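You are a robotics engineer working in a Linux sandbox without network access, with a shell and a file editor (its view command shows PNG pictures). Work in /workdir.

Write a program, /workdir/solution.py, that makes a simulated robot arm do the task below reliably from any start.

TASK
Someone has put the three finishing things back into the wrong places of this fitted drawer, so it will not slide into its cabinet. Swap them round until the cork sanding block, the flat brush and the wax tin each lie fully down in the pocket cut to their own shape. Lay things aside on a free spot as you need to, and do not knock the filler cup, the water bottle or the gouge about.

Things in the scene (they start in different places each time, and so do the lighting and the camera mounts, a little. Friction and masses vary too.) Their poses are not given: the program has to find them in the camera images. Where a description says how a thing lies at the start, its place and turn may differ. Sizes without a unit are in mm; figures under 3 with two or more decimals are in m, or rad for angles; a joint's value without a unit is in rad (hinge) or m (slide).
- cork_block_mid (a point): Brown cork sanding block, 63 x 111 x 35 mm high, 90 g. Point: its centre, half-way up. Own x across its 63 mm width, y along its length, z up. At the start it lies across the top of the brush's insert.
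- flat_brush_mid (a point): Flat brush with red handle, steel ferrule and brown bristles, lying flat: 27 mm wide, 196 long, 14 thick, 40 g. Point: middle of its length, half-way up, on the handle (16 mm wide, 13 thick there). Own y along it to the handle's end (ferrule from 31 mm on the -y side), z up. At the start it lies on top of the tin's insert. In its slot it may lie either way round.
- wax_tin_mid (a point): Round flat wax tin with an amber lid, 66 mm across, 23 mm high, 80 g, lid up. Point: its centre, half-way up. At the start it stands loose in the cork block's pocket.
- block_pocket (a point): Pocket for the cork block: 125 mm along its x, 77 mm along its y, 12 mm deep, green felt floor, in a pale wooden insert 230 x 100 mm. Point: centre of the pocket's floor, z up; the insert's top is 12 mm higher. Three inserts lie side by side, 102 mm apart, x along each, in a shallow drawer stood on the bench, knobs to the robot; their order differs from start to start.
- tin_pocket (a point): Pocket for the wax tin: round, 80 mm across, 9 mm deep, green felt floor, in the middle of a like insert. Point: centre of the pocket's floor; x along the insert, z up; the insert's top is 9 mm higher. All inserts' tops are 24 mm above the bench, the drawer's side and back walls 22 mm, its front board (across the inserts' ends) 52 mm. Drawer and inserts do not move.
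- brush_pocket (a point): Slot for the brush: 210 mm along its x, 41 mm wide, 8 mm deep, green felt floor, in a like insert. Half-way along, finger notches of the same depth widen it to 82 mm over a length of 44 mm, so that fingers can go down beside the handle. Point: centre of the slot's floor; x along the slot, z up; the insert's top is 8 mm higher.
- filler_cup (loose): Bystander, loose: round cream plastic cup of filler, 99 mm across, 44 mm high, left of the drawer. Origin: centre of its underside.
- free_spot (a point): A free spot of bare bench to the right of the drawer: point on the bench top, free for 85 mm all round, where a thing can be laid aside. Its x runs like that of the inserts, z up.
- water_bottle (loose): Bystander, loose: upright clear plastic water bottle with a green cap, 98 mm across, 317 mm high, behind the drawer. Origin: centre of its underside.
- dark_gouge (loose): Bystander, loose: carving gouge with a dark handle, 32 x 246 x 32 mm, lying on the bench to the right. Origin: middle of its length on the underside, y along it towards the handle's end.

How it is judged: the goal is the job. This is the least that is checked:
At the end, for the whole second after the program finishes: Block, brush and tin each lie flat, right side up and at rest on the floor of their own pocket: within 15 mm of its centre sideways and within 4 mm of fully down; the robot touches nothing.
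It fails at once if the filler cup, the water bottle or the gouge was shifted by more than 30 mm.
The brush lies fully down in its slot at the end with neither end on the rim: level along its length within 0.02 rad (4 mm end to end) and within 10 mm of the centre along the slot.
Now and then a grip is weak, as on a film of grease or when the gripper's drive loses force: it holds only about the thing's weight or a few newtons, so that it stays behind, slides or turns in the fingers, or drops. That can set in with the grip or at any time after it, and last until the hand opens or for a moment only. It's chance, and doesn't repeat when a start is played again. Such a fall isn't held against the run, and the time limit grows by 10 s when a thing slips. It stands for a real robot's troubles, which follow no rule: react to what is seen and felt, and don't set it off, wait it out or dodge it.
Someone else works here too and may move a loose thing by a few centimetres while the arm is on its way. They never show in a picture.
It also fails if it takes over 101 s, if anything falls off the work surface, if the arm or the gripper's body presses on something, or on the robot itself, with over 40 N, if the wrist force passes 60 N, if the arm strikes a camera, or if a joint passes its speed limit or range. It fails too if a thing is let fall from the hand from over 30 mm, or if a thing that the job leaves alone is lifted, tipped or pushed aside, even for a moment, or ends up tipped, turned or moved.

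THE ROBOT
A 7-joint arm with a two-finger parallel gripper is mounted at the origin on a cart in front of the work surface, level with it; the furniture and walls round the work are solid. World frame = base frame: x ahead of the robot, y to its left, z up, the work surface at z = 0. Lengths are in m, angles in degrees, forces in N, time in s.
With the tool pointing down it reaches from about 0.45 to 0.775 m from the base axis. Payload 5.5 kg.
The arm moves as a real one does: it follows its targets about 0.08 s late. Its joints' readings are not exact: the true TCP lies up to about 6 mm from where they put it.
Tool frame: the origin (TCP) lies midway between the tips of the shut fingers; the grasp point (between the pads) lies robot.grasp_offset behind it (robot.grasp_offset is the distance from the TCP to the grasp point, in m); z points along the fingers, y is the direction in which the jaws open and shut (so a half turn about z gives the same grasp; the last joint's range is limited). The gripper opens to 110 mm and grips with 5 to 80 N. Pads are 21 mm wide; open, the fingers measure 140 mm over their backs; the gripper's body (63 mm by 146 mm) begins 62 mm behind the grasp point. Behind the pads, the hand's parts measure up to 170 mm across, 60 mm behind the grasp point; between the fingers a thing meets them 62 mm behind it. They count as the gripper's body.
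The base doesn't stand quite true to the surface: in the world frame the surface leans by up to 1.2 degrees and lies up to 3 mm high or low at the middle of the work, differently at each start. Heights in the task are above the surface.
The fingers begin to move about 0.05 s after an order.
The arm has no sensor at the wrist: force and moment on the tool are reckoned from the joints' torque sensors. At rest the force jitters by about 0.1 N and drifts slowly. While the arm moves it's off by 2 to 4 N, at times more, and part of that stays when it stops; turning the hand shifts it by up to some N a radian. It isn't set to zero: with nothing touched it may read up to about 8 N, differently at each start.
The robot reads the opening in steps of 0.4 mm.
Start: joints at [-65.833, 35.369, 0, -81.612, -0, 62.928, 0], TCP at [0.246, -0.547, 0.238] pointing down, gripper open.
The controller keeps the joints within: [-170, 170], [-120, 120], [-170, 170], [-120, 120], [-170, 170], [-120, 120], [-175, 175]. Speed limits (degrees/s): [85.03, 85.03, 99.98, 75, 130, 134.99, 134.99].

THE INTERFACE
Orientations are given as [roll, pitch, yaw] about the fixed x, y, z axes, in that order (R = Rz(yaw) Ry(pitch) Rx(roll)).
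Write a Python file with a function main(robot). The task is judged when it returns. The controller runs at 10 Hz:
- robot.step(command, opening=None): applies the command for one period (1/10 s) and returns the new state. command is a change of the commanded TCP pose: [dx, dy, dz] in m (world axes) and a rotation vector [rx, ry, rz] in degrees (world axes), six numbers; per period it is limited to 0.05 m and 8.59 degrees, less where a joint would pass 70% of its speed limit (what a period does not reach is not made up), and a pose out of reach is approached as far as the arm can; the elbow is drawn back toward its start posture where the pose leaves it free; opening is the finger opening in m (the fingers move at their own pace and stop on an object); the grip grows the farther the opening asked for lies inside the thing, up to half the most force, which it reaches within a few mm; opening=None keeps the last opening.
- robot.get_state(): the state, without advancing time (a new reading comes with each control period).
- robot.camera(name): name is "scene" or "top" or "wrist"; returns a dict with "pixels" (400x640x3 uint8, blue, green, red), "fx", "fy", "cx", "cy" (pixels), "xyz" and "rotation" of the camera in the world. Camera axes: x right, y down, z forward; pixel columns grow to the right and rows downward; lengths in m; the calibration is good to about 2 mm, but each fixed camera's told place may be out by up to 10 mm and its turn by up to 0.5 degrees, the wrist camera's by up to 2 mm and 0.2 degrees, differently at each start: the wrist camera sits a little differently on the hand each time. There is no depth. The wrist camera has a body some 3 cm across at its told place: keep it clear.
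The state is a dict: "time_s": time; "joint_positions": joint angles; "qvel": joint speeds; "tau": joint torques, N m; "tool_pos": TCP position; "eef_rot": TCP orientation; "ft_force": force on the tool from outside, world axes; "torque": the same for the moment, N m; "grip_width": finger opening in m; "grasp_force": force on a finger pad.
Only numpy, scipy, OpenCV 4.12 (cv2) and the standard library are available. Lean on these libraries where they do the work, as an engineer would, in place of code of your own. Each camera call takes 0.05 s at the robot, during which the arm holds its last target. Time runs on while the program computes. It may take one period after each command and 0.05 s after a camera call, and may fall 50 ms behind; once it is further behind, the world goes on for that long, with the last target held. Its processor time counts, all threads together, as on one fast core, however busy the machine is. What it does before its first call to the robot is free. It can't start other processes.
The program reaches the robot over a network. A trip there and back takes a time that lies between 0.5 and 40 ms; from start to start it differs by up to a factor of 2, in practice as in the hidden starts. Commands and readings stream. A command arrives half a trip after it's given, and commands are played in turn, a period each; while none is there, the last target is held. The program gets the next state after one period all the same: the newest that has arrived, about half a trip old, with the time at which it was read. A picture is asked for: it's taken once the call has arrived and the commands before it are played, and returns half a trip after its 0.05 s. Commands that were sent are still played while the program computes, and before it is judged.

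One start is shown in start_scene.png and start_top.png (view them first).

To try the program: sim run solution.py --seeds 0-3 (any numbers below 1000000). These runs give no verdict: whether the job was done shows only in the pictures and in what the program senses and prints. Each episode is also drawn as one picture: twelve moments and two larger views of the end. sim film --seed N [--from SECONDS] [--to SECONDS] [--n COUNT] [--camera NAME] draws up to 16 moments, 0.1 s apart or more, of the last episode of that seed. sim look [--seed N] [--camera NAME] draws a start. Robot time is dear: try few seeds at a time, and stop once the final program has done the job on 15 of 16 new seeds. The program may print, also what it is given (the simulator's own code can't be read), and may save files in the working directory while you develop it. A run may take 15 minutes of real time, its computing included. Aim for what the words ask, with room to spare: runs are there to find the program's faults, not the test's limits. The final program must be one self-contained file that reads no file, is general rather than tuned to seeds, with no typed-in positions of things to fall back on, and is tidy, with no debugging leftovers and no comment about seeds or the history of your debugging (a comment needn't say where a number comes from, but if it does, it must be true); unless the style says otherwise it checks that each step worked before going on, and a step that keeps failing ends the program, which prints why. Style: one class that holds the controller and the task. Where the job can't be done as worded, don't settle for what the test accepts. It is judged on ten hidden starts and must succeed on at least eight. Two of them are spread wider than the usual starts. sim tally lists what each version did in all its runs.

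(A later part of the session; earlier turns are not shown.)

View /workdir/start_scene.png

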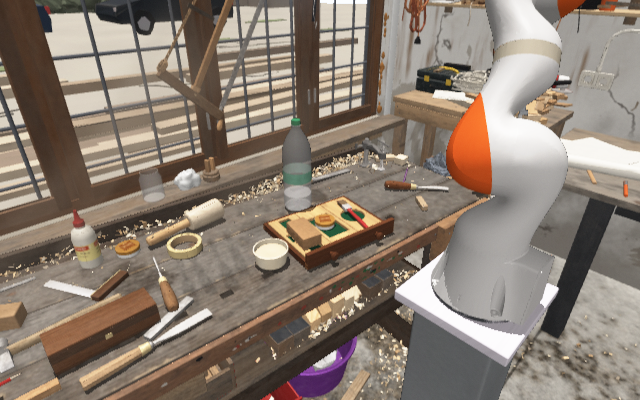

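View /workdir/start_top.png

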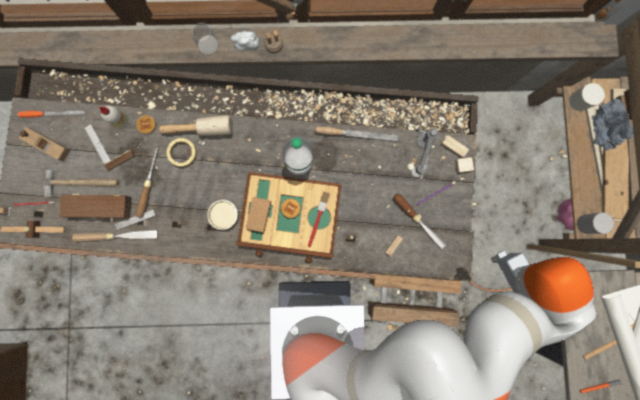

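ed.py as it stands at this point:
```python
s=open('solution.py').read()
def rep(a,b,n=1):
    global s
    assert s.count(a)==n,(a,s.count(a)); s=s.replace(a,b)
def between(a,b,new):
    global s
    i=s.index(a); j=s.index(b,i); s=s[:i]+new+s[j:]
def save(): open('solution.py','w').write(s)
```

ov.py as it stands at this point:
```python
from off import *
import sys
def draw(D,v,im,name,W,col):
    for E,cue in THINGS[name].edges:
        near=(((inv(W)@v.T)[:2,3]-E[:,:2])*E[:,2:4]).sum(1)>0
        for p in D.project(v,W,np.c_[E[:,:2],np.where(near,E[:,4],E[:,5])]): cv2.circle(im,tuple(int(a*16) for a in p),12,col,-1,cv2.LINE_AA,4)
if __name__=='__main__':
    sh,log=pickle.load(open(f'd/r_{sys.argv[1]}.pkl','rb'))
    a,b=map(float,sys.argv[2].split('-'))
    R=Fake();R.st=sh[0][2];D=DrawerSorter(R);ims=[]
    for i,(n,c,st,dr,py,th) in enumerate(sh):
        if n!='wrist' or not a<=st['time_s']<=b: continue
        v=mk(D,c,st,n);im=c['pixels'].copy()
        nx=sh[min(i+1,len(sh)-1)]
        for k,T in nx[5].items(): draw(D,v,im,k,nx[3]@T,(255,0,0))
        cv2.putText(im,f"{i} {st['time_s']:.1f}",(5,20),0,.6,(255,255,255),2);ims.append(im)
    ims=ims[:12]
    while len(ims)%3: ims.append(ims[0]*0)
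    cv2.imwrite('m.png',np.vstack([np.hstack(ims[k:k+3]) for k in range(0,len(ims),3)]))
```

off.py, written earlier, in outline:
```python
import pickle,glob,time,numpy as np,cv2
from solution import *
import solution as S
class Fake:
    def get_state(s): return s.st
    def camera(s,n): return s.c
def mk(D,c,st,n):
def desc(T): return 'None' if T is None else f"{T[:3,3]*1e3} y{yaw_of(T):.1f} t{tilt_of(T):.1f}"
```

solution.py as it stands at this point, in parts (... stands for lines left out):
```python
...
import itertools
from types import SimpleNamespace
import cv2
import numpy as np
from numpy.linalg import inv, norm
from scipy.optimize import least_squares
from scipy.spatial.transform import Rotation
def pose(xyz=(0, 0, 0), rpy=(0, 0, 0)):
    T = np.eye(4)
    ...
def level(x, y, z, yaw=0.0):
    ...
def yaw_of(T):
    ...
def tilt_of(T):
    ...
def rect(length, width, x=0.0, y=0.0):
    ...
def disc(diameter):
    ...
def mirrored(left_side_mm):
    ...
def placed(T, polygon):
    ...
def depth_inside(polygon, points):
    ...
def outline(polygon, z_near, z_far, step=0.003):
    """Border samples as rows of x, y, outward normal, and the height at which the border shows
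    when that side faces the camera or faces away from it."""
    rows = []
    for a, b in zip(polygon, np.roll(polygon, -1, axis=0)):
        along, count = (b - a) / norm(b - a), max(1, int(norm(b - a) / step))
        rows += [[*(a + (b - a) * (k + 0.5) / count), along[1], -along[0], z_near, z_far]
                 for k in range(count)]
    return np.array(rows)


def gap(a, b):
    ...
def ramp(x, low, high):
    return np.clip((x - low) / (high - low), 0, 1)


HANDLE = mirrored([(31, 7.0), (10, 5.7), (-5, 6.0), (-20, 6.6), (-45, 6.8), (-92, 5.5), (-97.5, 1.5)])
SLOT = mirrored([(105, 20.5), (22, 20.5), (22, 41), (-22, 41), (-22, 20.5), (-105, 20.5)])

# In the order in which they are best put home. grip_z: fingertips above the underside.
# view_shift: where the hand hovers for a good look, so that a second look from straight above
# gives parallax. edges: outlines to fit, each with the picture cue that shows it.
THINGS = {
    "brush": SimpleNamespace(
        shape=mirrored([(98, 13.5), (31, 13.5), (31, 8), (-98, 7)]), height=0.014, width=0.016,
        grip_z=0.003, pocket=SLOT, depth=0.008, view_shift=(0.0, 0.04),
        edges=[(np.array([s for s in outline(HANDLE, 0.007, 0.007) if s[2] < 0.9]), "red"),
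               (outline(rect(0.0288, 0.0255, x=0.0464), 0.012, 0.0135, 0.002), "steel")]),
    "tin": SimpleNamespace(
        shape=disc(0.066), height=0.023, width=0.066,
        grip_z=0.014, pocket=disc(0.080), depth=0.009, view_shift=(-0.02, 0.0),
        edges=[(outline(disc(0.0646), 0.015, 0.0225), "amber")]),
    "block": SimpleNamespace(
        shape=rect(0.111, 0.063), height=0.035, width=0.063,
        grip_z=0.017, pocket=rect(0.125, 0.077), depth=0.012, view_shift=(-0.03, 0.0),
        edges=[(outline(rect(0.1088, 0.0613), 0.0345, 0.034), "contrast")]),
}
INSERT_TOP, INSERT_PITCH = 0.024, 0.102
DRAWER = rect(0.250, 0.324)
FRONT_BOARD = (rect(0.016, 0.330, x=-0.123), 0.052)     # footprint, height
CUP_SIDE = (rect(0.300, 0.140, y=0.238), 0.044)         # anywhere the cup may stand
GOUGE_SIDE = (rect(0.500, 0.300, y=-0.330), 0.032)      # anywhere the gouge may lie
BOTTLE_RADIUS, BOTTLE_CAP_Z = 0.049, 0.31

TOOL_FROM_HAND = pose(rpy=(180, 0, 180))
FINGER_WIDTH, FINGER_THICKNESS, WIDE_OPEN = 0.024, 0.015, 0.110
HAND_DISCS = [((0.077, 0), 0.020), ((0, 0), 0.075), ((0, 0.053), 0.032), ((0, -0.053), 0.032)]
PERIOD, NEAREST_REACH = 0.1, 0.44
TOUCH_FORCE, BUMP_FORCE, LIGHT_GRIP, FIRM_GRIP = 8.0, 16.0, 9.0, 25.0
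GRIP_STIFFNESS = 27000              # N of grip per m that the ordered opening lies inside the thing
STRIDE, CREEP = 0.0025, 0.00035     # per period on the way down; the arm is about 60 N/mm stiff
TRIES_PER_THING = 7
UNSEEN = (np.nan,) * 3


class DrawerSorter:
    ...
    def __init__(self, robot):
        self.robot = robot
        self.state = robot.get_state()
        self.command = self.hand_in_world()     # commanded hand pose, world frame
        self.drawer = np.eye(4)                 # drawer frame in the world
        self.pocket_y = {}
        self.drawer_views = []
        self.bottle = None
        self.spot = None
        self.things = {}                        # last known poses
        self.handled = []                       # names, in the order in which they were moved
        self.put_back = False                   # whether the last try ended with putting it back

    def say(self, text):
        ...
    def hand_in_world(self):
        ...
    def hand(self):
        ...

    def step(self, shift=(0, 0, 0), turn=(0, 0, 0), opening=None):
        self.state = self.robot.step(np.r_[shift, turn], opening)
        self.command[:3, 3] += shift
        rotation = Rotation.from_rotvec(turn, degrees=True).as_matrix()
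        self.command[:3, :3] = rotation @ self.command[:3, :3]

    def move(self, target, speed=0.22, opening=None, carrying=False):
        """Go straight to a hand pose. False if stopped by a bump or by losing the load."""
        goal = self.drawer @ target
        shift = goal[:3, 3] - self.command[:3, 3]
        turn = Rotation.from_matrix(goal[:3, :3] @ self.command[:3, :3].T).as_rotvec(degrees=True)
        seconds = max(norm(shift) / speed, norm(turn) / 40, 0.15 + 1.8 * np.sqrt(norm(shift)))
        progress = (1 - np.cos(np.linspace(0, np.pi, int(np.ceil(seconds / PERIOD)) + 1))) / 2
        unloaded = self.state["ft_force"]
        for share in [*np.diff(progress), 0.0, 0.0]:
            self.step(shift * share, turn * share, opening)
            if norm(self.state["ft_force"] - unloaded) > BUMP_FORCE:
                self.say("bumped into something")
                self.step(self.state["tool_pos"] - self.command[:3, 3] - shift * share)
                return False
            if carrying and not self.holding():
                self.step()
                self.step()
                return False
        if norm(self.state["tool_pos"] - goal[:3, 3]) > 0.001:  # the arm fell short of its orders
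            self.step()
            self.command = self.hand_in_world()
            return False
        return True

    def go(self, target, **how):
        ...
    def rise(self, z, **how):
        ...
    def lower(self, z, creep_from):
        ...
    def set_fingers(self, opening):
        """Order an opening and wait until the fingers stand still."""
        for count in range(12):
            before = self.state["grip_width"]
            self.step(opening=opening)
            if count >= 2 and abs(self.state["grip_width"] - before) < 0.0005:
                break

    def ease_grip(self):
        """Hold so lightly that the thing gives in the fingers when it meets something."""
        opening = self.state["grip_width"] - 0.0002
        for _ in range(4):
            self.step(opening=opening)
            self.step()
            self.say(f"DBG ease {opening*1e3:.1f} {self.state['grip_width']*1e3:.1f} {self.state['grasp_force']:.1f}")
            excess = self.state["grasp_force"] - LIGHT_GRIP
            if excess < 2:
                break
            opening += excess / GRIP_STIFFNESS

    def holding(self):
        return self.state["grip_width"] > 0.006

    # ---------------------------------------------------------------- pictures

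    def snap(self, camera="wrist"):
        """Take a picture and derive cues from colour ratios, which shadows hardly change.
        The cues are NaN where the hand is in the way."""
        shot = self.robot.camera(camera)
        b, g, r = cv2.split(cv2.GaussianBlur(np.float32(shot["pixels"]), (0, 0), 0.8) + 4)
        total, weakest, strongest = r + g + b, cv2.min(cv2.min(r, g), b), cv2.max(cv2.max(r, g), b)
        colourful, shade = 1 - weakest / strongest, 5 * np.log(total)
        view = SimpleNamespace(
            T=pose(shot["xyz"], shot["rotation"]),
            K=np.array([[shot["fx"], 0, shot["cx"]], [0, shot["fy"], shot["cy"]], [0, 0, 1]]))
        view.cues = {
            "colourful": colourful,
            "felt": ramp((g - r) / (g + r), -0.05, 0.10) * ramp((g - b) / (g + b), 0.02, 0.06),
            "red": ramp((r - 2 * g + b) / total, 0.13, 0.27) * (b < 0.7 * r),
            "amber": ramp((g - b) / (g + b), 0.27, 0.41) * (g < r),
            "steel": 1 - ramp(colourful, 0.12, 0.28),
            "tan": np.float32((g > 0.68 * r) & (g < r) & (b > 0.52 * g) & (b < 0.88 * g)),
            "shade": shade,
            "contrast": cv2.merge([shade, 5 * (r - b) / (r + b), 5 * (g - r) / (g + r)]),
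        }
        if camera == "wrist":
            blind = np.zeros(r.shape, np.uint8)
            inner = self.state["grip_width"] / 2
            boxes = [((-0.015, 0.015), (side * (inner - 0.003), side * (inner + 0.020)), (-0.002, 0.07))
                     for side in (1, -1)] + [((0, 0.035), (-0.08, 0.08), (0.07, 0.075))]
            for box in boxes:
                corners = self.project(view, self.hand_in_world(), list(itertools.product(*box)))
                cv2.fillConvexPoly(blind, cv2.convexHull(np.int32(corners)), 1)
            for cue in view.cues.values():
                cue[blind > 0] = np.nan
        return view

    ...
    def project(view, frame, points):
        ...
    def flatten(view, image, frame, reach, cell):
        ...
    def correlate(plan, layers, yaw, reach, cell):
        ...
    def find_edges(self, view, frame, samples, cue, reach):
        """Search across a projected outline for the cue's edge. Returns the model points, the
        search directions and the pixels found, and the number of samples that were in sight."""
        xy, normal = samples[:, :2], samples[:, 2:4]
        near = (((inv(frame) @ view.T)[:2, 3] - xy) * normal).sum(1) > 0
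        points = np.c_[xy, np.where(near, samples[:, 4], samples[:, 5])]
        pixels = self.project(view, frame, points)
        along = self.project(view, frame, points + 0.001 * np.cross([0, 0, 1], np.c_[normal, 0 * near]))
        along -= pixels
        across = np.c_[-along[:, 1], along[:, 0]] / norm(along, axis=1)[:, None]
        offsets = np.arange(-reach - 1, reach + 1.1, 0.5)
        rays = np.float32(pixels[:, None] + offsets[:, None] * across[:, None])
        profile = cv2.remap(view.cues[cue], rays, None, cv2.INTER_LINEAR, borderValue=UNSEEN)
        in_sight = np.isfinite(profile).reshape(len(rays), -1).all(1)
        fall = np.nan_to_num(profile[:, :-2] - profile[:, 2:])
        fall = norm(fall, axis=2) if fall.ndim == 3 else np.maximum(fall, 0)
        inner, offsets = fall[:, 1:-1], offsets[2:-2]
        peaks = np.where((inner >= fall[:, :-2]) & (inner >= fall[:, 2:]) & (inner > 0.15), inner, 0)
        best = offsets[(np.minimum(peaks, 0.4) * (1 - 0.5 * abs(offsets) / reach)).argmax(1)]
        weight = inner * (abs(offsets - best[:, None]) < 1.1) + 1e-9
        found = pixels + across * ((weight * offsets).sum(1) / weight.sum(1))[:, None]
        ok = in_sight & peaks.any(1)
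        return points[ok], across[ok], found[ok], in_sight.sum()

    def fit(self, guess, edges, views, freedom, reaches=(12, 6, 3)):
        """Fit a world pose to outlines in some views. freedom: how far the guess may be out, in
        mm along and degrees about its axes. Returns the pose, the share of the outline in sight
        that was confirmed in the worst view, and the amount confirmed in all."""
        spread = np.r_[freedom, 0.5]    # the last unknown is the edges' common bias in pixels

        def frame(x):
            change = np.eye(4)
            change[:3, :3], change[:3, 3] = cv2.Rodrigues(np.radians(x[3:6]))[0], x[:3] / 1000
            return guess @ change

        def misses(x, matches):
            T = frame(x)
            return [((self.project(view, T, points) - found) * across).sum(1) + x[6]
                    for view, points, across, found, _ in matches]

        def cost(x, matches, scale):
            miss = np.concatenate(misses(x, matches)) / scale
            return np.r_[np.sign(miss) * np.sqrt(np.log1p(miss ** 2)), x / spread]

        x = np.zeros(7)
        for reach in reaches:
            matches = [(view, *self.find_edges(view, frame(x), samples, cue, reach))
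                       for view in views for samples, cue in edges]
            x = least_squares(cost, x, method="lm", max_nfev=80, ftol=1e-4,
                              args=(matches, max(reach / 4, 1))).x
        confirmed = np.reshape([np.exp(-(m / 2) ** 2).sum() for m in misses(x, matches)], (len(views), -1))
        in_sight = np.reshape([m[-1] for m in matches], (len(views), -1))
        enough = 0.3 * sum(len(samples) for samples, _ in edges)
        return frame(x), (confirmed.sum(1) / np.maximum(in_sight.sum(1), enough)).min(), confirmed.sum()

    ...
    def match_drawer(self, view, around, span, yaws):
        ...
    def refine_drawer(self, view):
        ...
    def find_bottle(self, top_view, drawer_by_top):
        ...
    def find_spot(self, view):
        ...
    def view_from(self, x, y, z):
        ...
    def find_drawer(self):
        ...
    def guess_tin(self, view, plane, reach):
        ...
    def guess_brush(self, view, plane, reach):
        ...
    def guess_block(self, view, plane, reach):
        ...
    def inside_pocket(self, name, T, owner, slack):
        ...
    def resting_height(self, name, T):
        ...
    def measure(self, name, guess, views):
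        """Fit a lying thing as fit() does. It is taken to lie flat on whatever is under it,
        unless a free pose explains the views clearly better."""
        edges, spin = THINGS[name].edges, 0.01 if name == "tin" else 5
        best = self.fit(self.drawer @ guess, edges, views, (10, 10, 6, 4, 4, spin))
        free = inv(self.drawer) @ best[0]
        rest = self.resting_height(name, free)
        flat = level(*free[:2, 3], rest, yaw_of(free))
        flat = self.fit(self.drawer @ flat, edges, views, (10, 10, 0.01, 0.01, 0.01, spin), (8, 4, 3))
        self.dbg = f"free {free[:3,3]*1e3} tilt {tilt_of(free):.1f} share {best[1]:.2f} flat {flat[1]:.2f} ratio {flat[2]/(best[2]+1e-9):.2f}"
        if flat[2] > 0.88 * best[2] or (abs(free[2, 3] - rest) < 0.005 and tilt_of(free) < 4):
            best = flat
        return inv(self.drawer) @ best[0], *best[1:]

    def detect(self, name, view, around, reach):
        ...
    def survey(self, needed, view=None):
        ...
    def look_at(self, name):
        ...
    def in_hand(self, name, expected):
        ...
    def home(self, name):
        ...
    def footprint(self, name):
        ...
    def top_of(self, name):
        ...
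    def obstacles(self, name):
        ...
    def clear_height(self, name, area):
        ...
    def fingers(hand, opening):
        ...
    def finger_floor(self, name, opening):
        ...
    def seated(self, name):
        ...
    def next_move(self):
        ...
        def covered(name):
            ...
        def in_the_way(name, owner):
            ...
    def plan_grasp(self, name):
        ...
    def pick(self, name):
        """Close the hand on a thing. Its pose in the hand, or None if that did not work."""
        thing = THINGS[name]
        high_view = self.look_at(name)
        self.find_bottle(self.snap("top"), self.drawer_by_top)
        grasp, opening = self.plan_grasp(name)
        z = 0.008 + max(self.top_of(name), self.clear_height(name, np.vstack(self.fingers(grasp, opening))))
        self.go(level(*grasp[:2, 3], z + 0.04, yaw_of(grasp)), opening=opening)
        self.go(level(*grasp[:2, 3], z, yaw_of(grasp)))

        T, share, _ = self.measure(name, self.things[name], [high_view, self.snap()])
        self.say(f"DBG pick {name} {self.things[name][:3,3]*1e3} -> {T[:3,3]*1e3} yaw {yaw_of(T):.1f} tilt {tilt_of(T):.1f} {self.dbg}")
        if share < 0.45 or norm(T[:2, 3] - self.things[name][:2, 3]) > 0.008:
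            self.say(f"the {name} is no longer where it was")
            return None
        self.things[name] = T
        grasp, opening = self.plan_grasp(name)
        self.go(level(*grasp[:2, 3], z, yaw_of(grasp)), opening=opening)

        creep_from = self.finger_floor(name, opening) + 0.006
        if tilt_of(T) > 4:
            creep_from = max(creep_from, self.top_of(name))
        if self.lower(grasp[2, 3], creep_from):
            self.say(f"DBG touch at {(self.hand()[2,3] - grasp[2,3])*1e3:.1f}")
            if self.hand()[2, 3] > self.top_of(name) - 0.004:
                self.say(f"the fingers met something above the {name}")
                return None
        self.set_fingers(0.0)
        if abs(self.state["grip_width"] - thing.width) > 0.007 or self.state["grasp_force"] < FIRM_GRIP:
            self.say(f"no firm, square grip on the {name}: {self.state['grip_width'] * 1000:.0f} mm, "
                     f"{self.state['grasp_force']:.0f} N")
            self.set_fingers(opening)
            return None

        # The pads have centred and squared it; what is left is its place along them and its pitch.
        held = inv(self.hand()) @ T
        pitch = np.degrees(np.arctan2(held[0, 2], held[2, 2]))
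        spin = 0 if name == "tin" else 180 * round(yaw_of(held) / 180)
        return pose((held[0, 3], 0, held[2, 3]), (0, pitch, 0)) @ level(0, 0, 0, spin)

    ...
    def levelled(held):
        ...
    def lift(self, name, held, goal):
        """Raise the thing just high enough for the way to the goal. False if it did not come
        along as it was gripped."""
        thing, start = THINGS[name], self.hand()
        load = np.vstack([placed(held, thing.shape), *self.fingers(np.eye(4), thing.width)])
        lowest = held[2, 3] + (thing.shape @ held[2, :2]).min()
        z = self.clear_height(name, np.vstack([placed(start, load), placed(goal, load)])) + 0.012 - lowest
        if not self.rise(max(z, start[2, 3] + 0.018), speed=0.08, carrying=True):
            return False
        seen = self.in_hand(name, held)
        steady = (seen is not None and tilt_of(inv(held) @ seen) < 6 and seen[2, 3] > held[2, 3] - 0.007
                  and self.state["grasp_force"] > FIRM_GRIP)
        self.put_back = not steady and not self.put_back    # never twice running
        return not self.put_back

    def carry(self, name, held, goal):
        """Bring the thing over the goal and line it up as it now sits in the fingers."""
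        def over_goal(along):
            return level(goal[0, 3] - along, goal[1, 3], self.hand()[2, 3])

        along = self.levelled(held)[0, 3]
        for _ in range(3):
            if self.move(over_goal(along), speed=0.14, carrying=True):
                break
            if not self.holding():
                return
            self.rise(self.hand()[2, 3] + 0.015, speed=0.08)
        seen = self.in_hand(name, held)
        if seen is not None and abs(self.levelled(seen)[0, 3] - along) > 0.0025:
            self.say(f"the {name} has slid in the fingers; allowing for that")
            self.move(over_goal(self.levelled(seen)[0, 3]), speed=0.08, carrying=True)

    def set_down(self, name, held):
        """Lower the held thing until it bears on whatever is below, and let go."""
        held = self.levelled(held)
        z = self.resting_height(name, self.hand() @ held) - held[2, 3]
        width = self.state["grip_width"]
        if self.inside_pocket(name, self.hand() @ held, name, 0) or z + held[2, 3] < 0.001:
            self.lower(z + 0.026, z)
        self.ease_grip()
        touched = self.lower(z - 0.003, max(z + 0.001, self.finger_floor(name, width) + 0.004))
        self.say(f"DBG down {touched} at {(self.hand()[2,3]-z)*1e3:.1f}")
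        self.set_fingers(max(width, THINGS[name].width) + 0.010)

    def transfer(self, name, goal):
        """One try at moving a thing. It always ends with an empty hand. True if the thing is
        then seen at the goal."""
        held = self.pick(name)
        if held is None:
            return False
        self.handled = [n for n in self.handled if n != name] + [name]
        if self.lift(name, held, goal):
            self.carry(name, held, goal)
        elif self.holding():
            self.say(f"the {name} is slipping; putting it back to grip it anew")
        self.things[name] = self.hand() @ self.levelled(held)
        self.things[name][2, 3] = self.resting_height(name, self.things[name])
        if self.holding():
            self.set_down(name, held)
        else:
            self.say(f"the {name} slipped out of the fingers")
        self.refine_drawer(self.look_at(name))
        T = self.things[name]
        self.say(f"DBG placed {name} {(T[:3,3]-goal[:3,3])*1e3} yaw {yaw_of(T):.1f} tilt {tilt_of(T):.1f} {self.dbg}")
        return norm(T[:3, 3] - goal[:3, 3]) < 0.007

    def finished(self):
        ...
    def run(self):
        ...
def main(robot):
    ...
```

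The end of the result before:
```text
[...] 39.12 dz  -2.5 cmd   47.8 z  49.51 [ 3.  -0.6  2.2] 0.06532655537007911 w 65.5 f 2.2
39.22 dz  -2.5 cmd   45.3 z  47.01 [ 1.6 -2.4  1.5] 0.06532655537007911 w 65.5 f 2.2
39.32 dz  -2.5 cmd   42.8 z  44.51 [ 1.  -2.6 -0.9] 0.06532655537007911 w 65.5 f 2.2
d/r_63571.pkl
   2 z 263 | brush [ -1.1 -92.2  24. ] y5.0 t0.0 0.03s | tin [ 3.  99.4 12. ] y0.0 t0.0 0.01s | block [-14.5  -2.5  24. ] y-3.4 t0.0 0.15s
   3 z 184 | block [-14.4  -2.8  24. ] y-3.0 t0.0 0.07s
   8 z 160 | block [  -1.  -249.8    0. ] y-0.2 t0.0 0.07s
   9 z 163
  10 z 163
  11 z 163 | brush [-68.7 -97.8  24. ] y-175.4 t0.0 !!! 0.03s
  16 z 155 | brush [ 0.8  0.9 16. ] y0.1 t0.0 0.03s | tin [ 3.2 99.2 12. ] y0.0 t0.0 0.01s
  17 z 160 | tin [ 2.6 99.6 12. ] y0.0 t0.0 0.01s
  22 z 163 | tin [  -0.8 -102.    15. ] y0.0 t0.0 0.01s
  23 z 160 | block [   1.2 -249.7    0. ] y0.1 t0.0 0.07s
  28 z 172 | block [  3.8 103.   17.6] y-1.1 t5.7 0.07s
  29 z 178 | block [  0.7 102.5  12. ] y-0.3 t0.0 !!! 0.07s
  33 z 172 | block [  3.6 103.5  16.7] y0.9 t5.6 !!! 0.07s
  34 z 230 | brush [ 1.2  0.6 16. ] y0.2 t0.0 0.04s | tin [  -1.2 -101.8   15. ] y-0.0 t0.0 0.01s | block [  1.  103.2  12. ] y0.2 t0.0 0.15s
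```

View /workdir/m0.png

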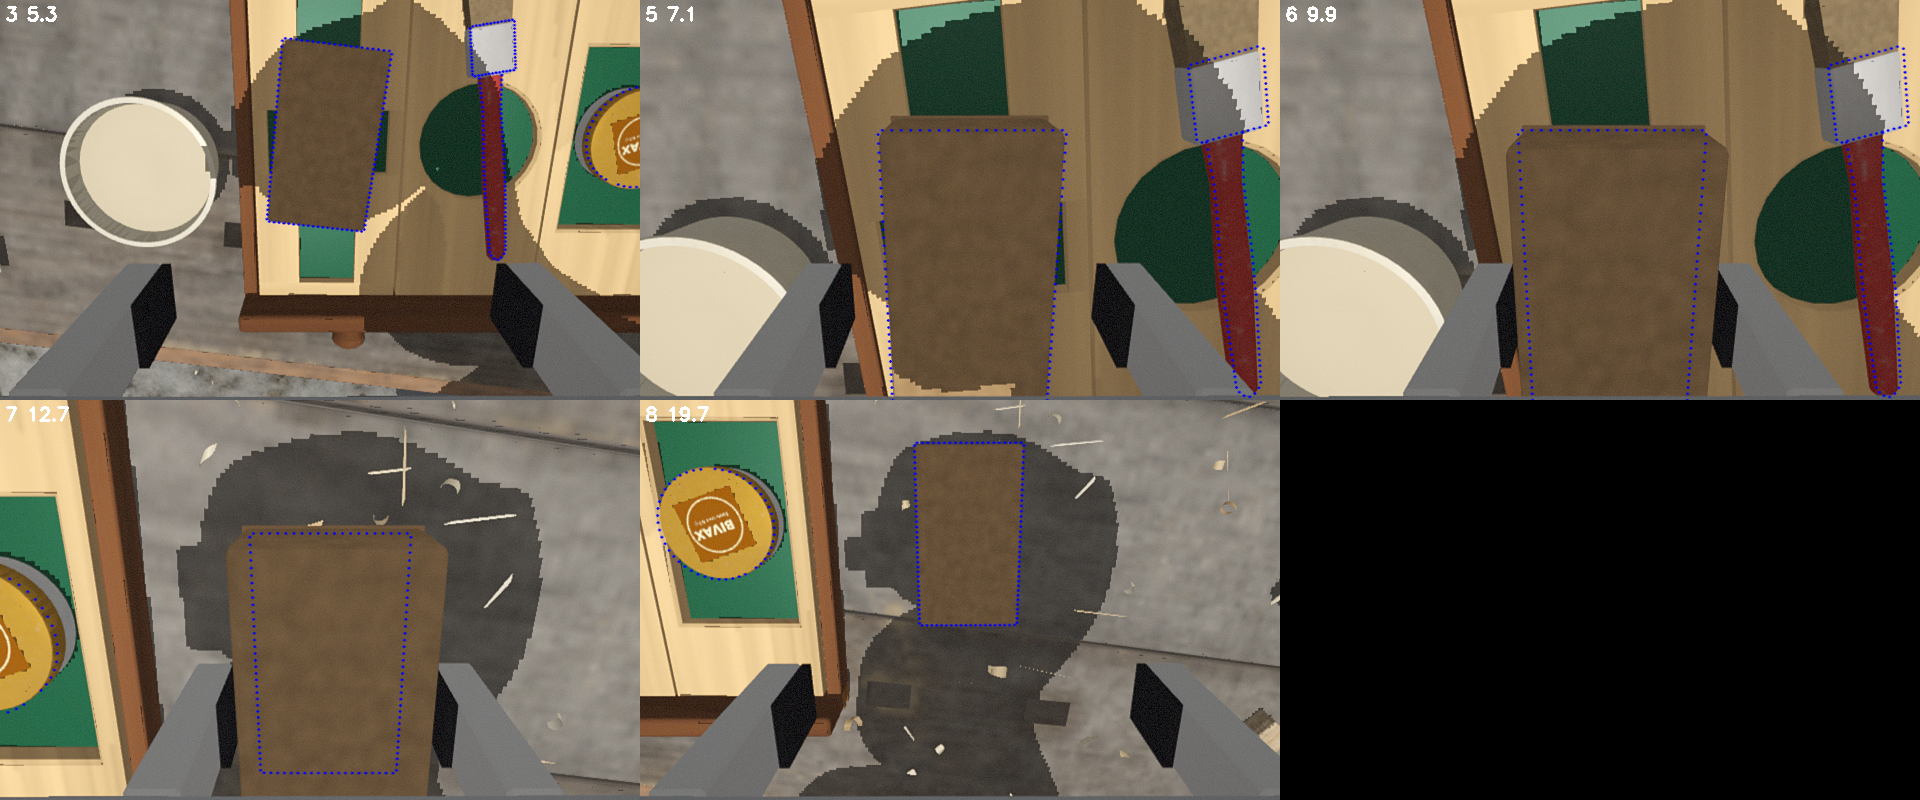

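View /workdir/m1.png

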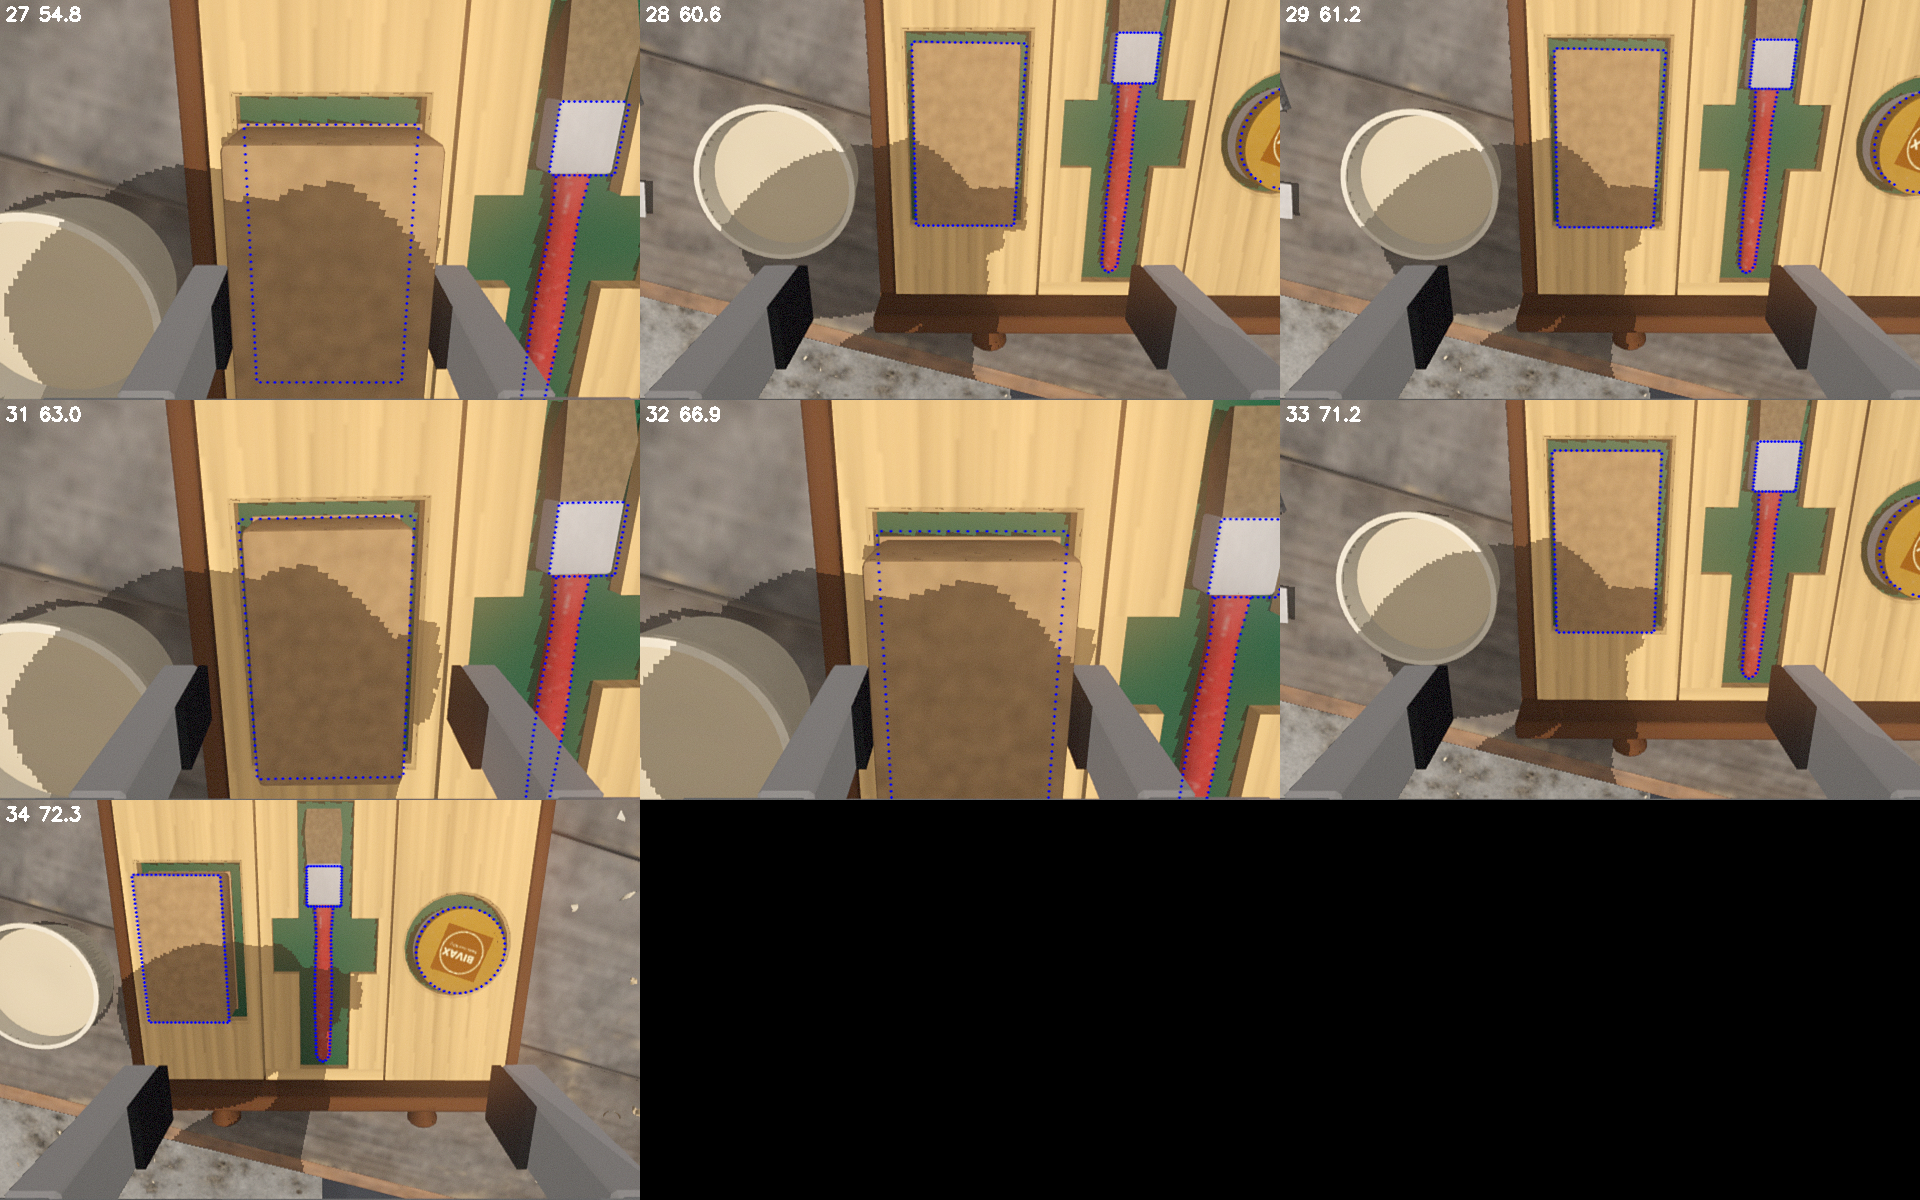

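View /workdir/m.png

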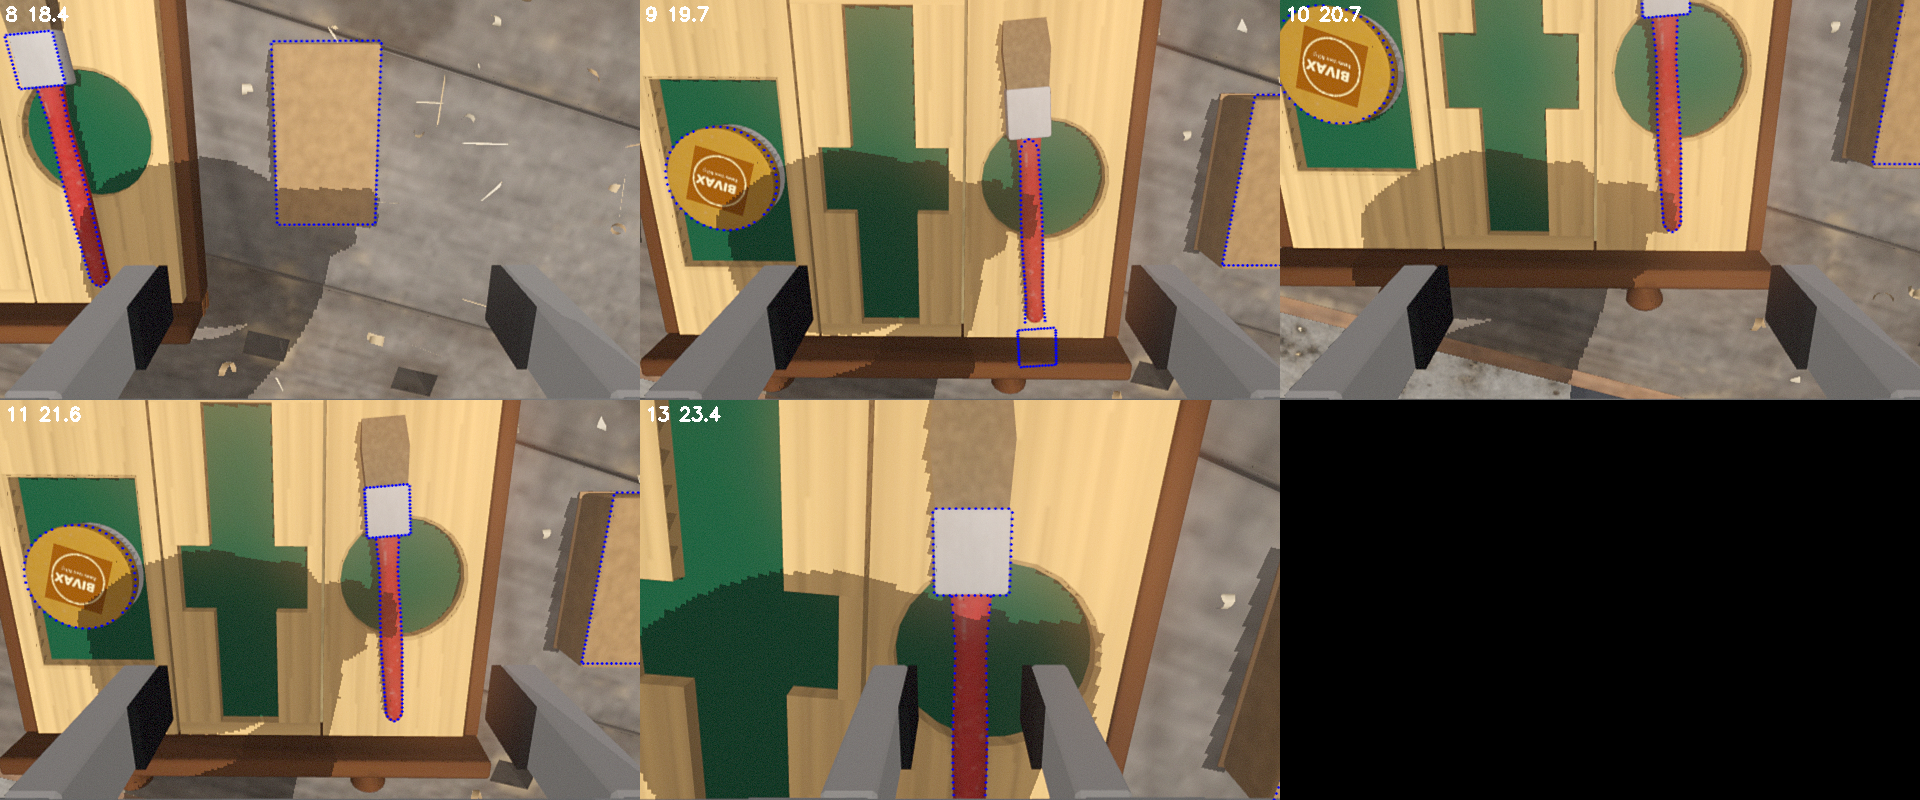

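```bash
cd /workdir; python3 - <<'E'
from ed import *
rep('''[(outline(rect(0.1088, 0.0613), 0.0345, 0.034), "contrast")]''','''[(outline(rect(0.1088, 0.0613), np.nan, 0.034), "contrast"),
               (outline(rect(0.111, 0.063), 0.001, np.nan), "contrast")]''')
rep("when that side faces the camera or faces away from it.","when that side faces the camera or faces away from it (NaN: it does not show then).")
rep("((0, 0.035), (-0.08","((0, 0.024), (-0.08")
between("        xy, normal = samples","        along -= pixels",'''        near = (((inv(frame) @ view.T)[:2, 3] - samples[:, :2]) * samples[:, 2:4]).sum(1) > 0
        points = np.c_[samples[:, :2], np.where(near, samples[:, 4], samples[:, 5])]
        tangents = np.cross([0, 0, 0.001], np.c_[samples[:, 2:4], np.zeros(len(samples))])
        shows = np.isfinite(points[:, 2])
        if not shows.any():
            return np.zeros((0, 3)), np.zeros((0, 2)), np.zeros((0, 2)), 0
        points, tangents = points[shows], tangents[shows]
        pixels = self.project(view, frame, points)
        along = self.project(view, frame, points + tangents)
''')
rep("points + tangents)\n        along -= pixels\n","points + tangents) - pixels\n")
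rep("        enough = 0.3 * sum(len(samples) for samples, _ in edges)\n","        enough = 0.3 * len(edges[0][0])\n")
rep('''        if flat[2] > 0.88 * best[2] or (abs(free[2, 3] - rest) < 0.005 and tilt_of(free) < 4):''','''        # A thing that is within its pocket's outline cannot be resting on the rim.
        dz, tilt = (0.009, 9) if self.inside_pocket(name, inv(self.drawer) @ flat[0], name, 0) else (0.005, 4)
        if flat[2] > 0.88 * best[2] or (abs(free[2, 3] - rest) < dz and tilt_of(free) < tilt):''')
between("    def ease_grip","    def holding",'''    def ease_grip(self):
        """Hold so lightly that the thing gives in the fingers when it meets something."""
        opening = min(self.gripped_width, self.state["grip_width"]) - 0.0001
        for _ in range(4):
            self.step(opening=opening)
            self.say(f"DBG ease {opening*1e3:.1f} {self.state['grip_width']*1e3:.1f} {self.state['grasp_force']:.1f}")
        excess = np.clip(self.state["grasp_force"] - LIGHT_GRIP, 0, LIGHT_GRIP)
        self.step(opening=opening + excess / GRIP_STIFFNESS)

''')
rep("8.0, 16.0, 9.0, 25.0","8.0, 16.0, 11.0, 25.0")
rep("        # The pads have centred",'        self.gripped_width = self.state["grip_width"]\n\n        # The pads have centred')
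rep("            return None\n\n        self.gripped","            return None\n        self.gripped")
rep("        self.spot = None\n","        self.spot = None\n        self.gripped_width = None\n")
rep("opening=None, carrying=False):","opening=None, unless=None):")
rep("False if stopped by a bump or by losing the load.","False if stopped by a bump or by the test `unless`.")
rep("            if carrying and not self.holding():","            if unless and unless():")
rep("speed=0.08, carrying=True):\n            return False","speed=0.08, unless=self.grip_weak):\n            return False")
rep("carrying=True","unless=self.hand_empty",2)
between("    def holding","    # -----",'''    def hand_empty(self):
        return self.state["grip_width"] < 0.006

    def grip_weak(self):
        return self.state["grasp_force"] < FIRM_GRIP

''')
rep(' or self.state["grasp_force"] < FIRM_GRIP:',' or self.grip_weak():')
rep('''        steady = (seen is not None and tilt_of(inv(held) @ seen) < 6 and seen[2, 3] > held[2, 3] - 0.007
                  and self.state["grasp_force"] > FIRM_GRIP)
''','''        steady = seen is not None and tilt_of(inv(held) @ seen) < 7 and seen[2, 3] > held[2, 3] - 0.008
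''')
rep("            if not self.holding():\n                return\n","            if self.hand_empty():\n                return\n")
rep("        elif self.holding():","        elif not self.hand_empty():")
rep('''        if self.holding():
            self.set_down(name, held)
        else:
            self.say(f"the {name} slipped out of the fingers")
''','''        if self.hand_empty():
            self.say(f"the {name} slipped out of the fingers")
        else:
            self.set_down(name, held)
''')
rep('''at {(self.hand()[2,3]-z)*1e3:.1f}")''','''at {(self.hand()[2,3]-z)*1e3:.1f} f {self.state['grasp_force']:.1f}")''')
save()
E
cat > dbg.py <<'E'
from ov import *
sh,log=pickle.load(open('d/r_63571.pkl','rb'));R=Fake();R.st=sh[0][2];D=DrawerSorter(R)
om=D.measure
def m(n,g,v):
    r=om(n,g,v);print(desc(g),'->',desc(r[0]),r[1:],D.dbg);return r
D.measure=m
for i in (9,11):
    n,c,st,dr,py,th=sh[i];D.drawer=dr;D.pocket_y=py;v=mk(D,c,st,n);D.detect('brush',v,(0,-.09),.1)
cv2.imwrite('m.png',np.vstack([np.hstack([np.nan_to_num(v.cues[k],nan=.5)*255 for k in ks]) for ks in (('red','steel'),('felt','amber'))]))
E
python3 dbg.py
```

View /workdir/m.png

```text
[ -1.9 -93.4  24. ] y4.0 t0.0 -> [ -1.8 -92.3  24. ] y4.8 t0.0 (np.float64(0.9751129840382446), np.float64(133.5904788132395)) free [ -2.  -92.7  23.4] tilt 1.7 share 0.98 flat 0.98 ratio 1.00
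[-67.8 -98.   24. ] y-176.0 t0.0 -> [-68.8 -97.8  24. ] y-175.4 t0.0 (np.float64(0.5525012668873676), np.float64(74.03516976290726)) free [-68.9 -97.1  28.5] tilt 2.6 share 0.59 flat 0.55 ratio 1.00
[-57.5 -97.   24. ] y5.2 t0.0 -> [-79.9 -98.8  24. ] y4.7 t0.0 (np.float64(0.2667686808423385), np.float64(30.144860935184255)) free [-69.7 -97.6  25.4] tilt 0.8 share 0.29 flat 0.27 ratio 0.86
[-67.9 -98.   24. ] y-174.8 t0.0 -> [-68.7 -97.8  24. ] y-175.4 t0.0 (np.float64(0.541412940587689), np.float64(74.17357286051339)) free [-68.7 -97.2  28.2] tilt 2.2 share 0.59 flat 0.54 ratio 1.00
[ WARN:0@0.318] global loadsave.cpp:1063 imwrite_ Unsupported depth image for selected encoder is fallbacked to CV_8U.
```

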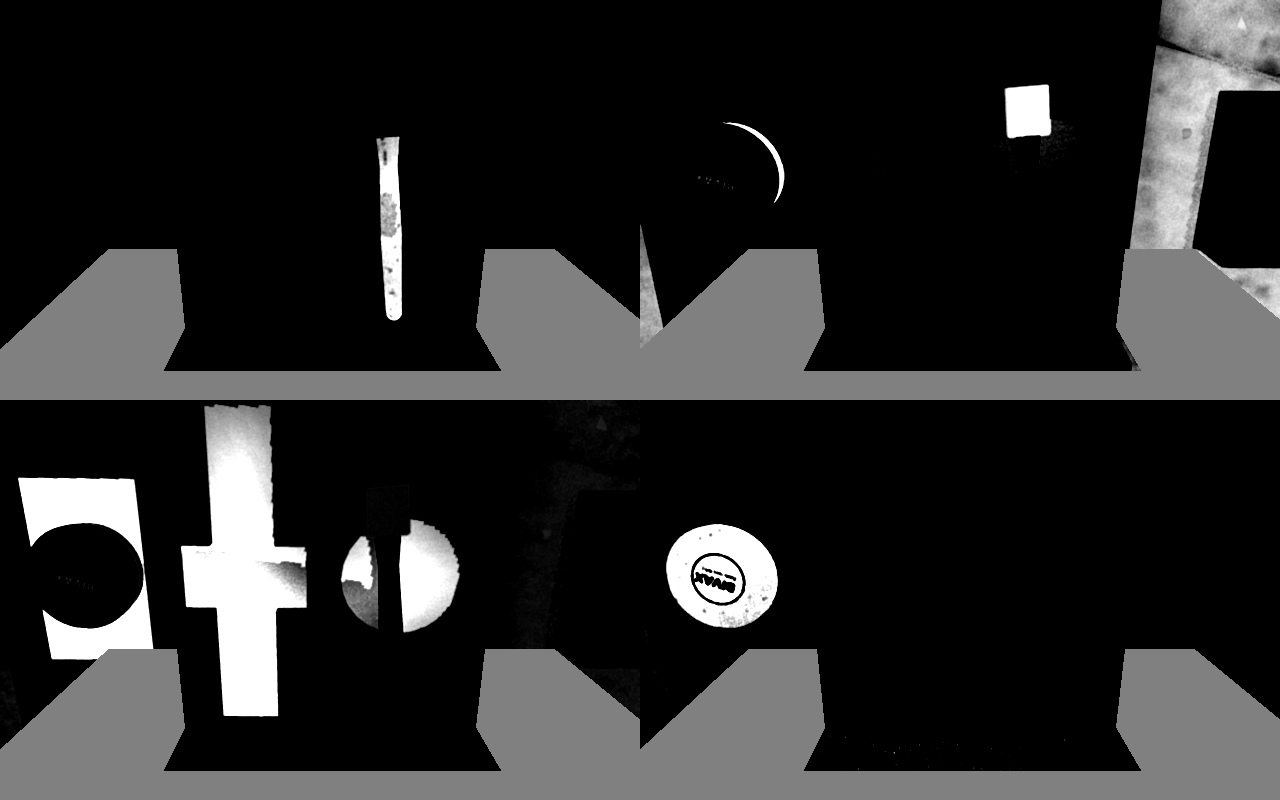

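```bash
cd /workdir; cat > st.py <<'E'
from off import *
for f in sorted(glob.glob('d/r_*')):
    sh,log=pickle.load(open(f,'rb'));R=Fake();R.st=sh[0][2];D=DrawerSorter(R);acc={}
    for i,(n,c,st,dr,py,th) in enumerate(sh[:-1]):
        if n!='wrist' or st['grip_width']<.1 or i<2: continue
        nx=sh[i+1];D.drawer=nx[3];v=mk(D,c,st,n)
        b,g,r=cv2.split(cv2.GaussianBlur(np.float32(c['pixels']),(0,0),.8)+4+0*v.cues['red'][...,None])
        M=dict(red=(r-2*g+b)/(r+g+b),amb=(g-b)/(g+b),gr=(g-r)/(g+r),col=v.cues['colourful'],grr=g/r,bg=b/g)
        def samp(k,T,P,ms):
            uv=np.float32(D.project(v,D.drawer@T,P))[None]
            for m in ms: acc.setdefault((k,m),[]).extend(cv2.remap(M[m],uv,None,0,borderValue=np.nan)[0])
        xs=np.linspace(-1,1,40)
        samp('handle',nx[5]['brush'],np.c_[xs*.055-.03,0*xs,0*xs+.01],['red'])
        samp('ferr',nx[5]['brush'],np.c_[xs*.008+.046,0*xs,0*xs+.014],['col'])
        samp('lid',nx[5]['tin'],np.c_[disc(.056),np.full(48,.023)],['amb'])
        samp('cork',nx[5]['block'],np.c_[xs*.04,0*xs,0*xs+.035],['amb','grr','bg'])
        samp('wood',np.eye(4),np.c_[xs*0+.09,xs*.005+nx[4]['block']+.03,0*xs+.024],['amb','gr'])
        samp('board',np.eye(4),np.c_[xs*0-.117,xs*.14,0*xs+.04],['red','amb'])
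    print(f[4:],' '.join(f"{k[0]}.{k[1]} {np.nanpercentile(a,4):.2f}..{np.nanpercentile(a,96):.2f}" for k,a in acc.items()))
E
python3 st.py
```

```text
13989.pkl handle.red 0.31..0.43 ferr.col 0.01..0.03 lid.amb 0.40..0.48 cork.amb 0.16..0.17 cork.grr 0.80..0.83 cork.bg 0.70..0.73 wood.amb 0.16..0.18 wood.gr -0.07..-0.02 board.red 0.03..0.14 board.amb 0.13..0.28
33117.pkl handle.red 0.30..0.40 ferr.col 0.03..0.06 lid.amb 0.35..0.45 cork.amb 0.16..0.18 cork.grr 0.78..0.83 cork.bg 0.69..0.72 wood.amb 0.15..0.18 wood.gr -0.10..-0.07 board.red 0.04..0.10 board.amb 0.14..0.23
4074.pkl handle.red 0.27..0.36 ferr.col 0.03..0.07 lid.amb 0.34..0.42 cork.amb 0.15..0.17 cork.grr 0.82..0.84 cork.bg 0.71..0.74 wood.amb 0.16..0.17 wood.gr -0.08..-0.07 board.red 0.01..0.05 board.amb 0.14..0.20
55009.pkl handle.red 0.30..0.41 ferr.col 0.03..0.05 lid.amb 0.37..0.47 cork.amb 0.16..0.18 cork.grr 0.78..0.82 cork.bg 0.69..0.72 wood.amb 0.16..0.17 wood.gr -0.08..-0.07 board.red 0.02..0.11 board.amb 0.14..0.27
55603.pkl handle.red 0.28..0.38 ferr.col 0.01..0.02 lid.amb 0.33..0.41 cork.amb 0.14..0.16 cork.grr 0.80..0.85 cork.bg 0.72..0.75 wood.amb 0.12..0.14 wood.gr -0.09..-0.08 board.red 0.03..0.07 board.amb 0.15..0.22
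63571.pkl handle.red 0.21..0.38 ferr.col 0.07..0.58 lid.amb 0.37..0.47 cork.amb 0.17..0.19 cork.grr 0.77..0.82 cork.bg 0.68..0.71 wood.amb 0.18..0.19 wood.gr -0.09..-0.08 board.red 0.04..0.09 board.amb 0.16..0.24
66270.pkl handle.red 0.27..0.39 ferr.col 0.03..0.07 lid.amb 0.38..0.47 cork.amb 0.16..0.19 cork.grr 0.78..0.83 cork.bg 0.68..0.73 wood.amb 0.14..0.15 wood.gr -0.07..-0.04 board.red 0.01..0.08 board.amb 0.16..0.23
97207.pkl handle.red 0.29..0.41 ferr.col 0.07..0.09 lid.amb 0.40..0.47 cork.amb 0.16..0.19 cork.grr 0.79..0.83 cork.bg 0.68..0.72 wood.amb 0.18..0.19 wood.gr -0.08..-0.07 board.red 0.05..0.10 board.amb 0.16..0.23
```

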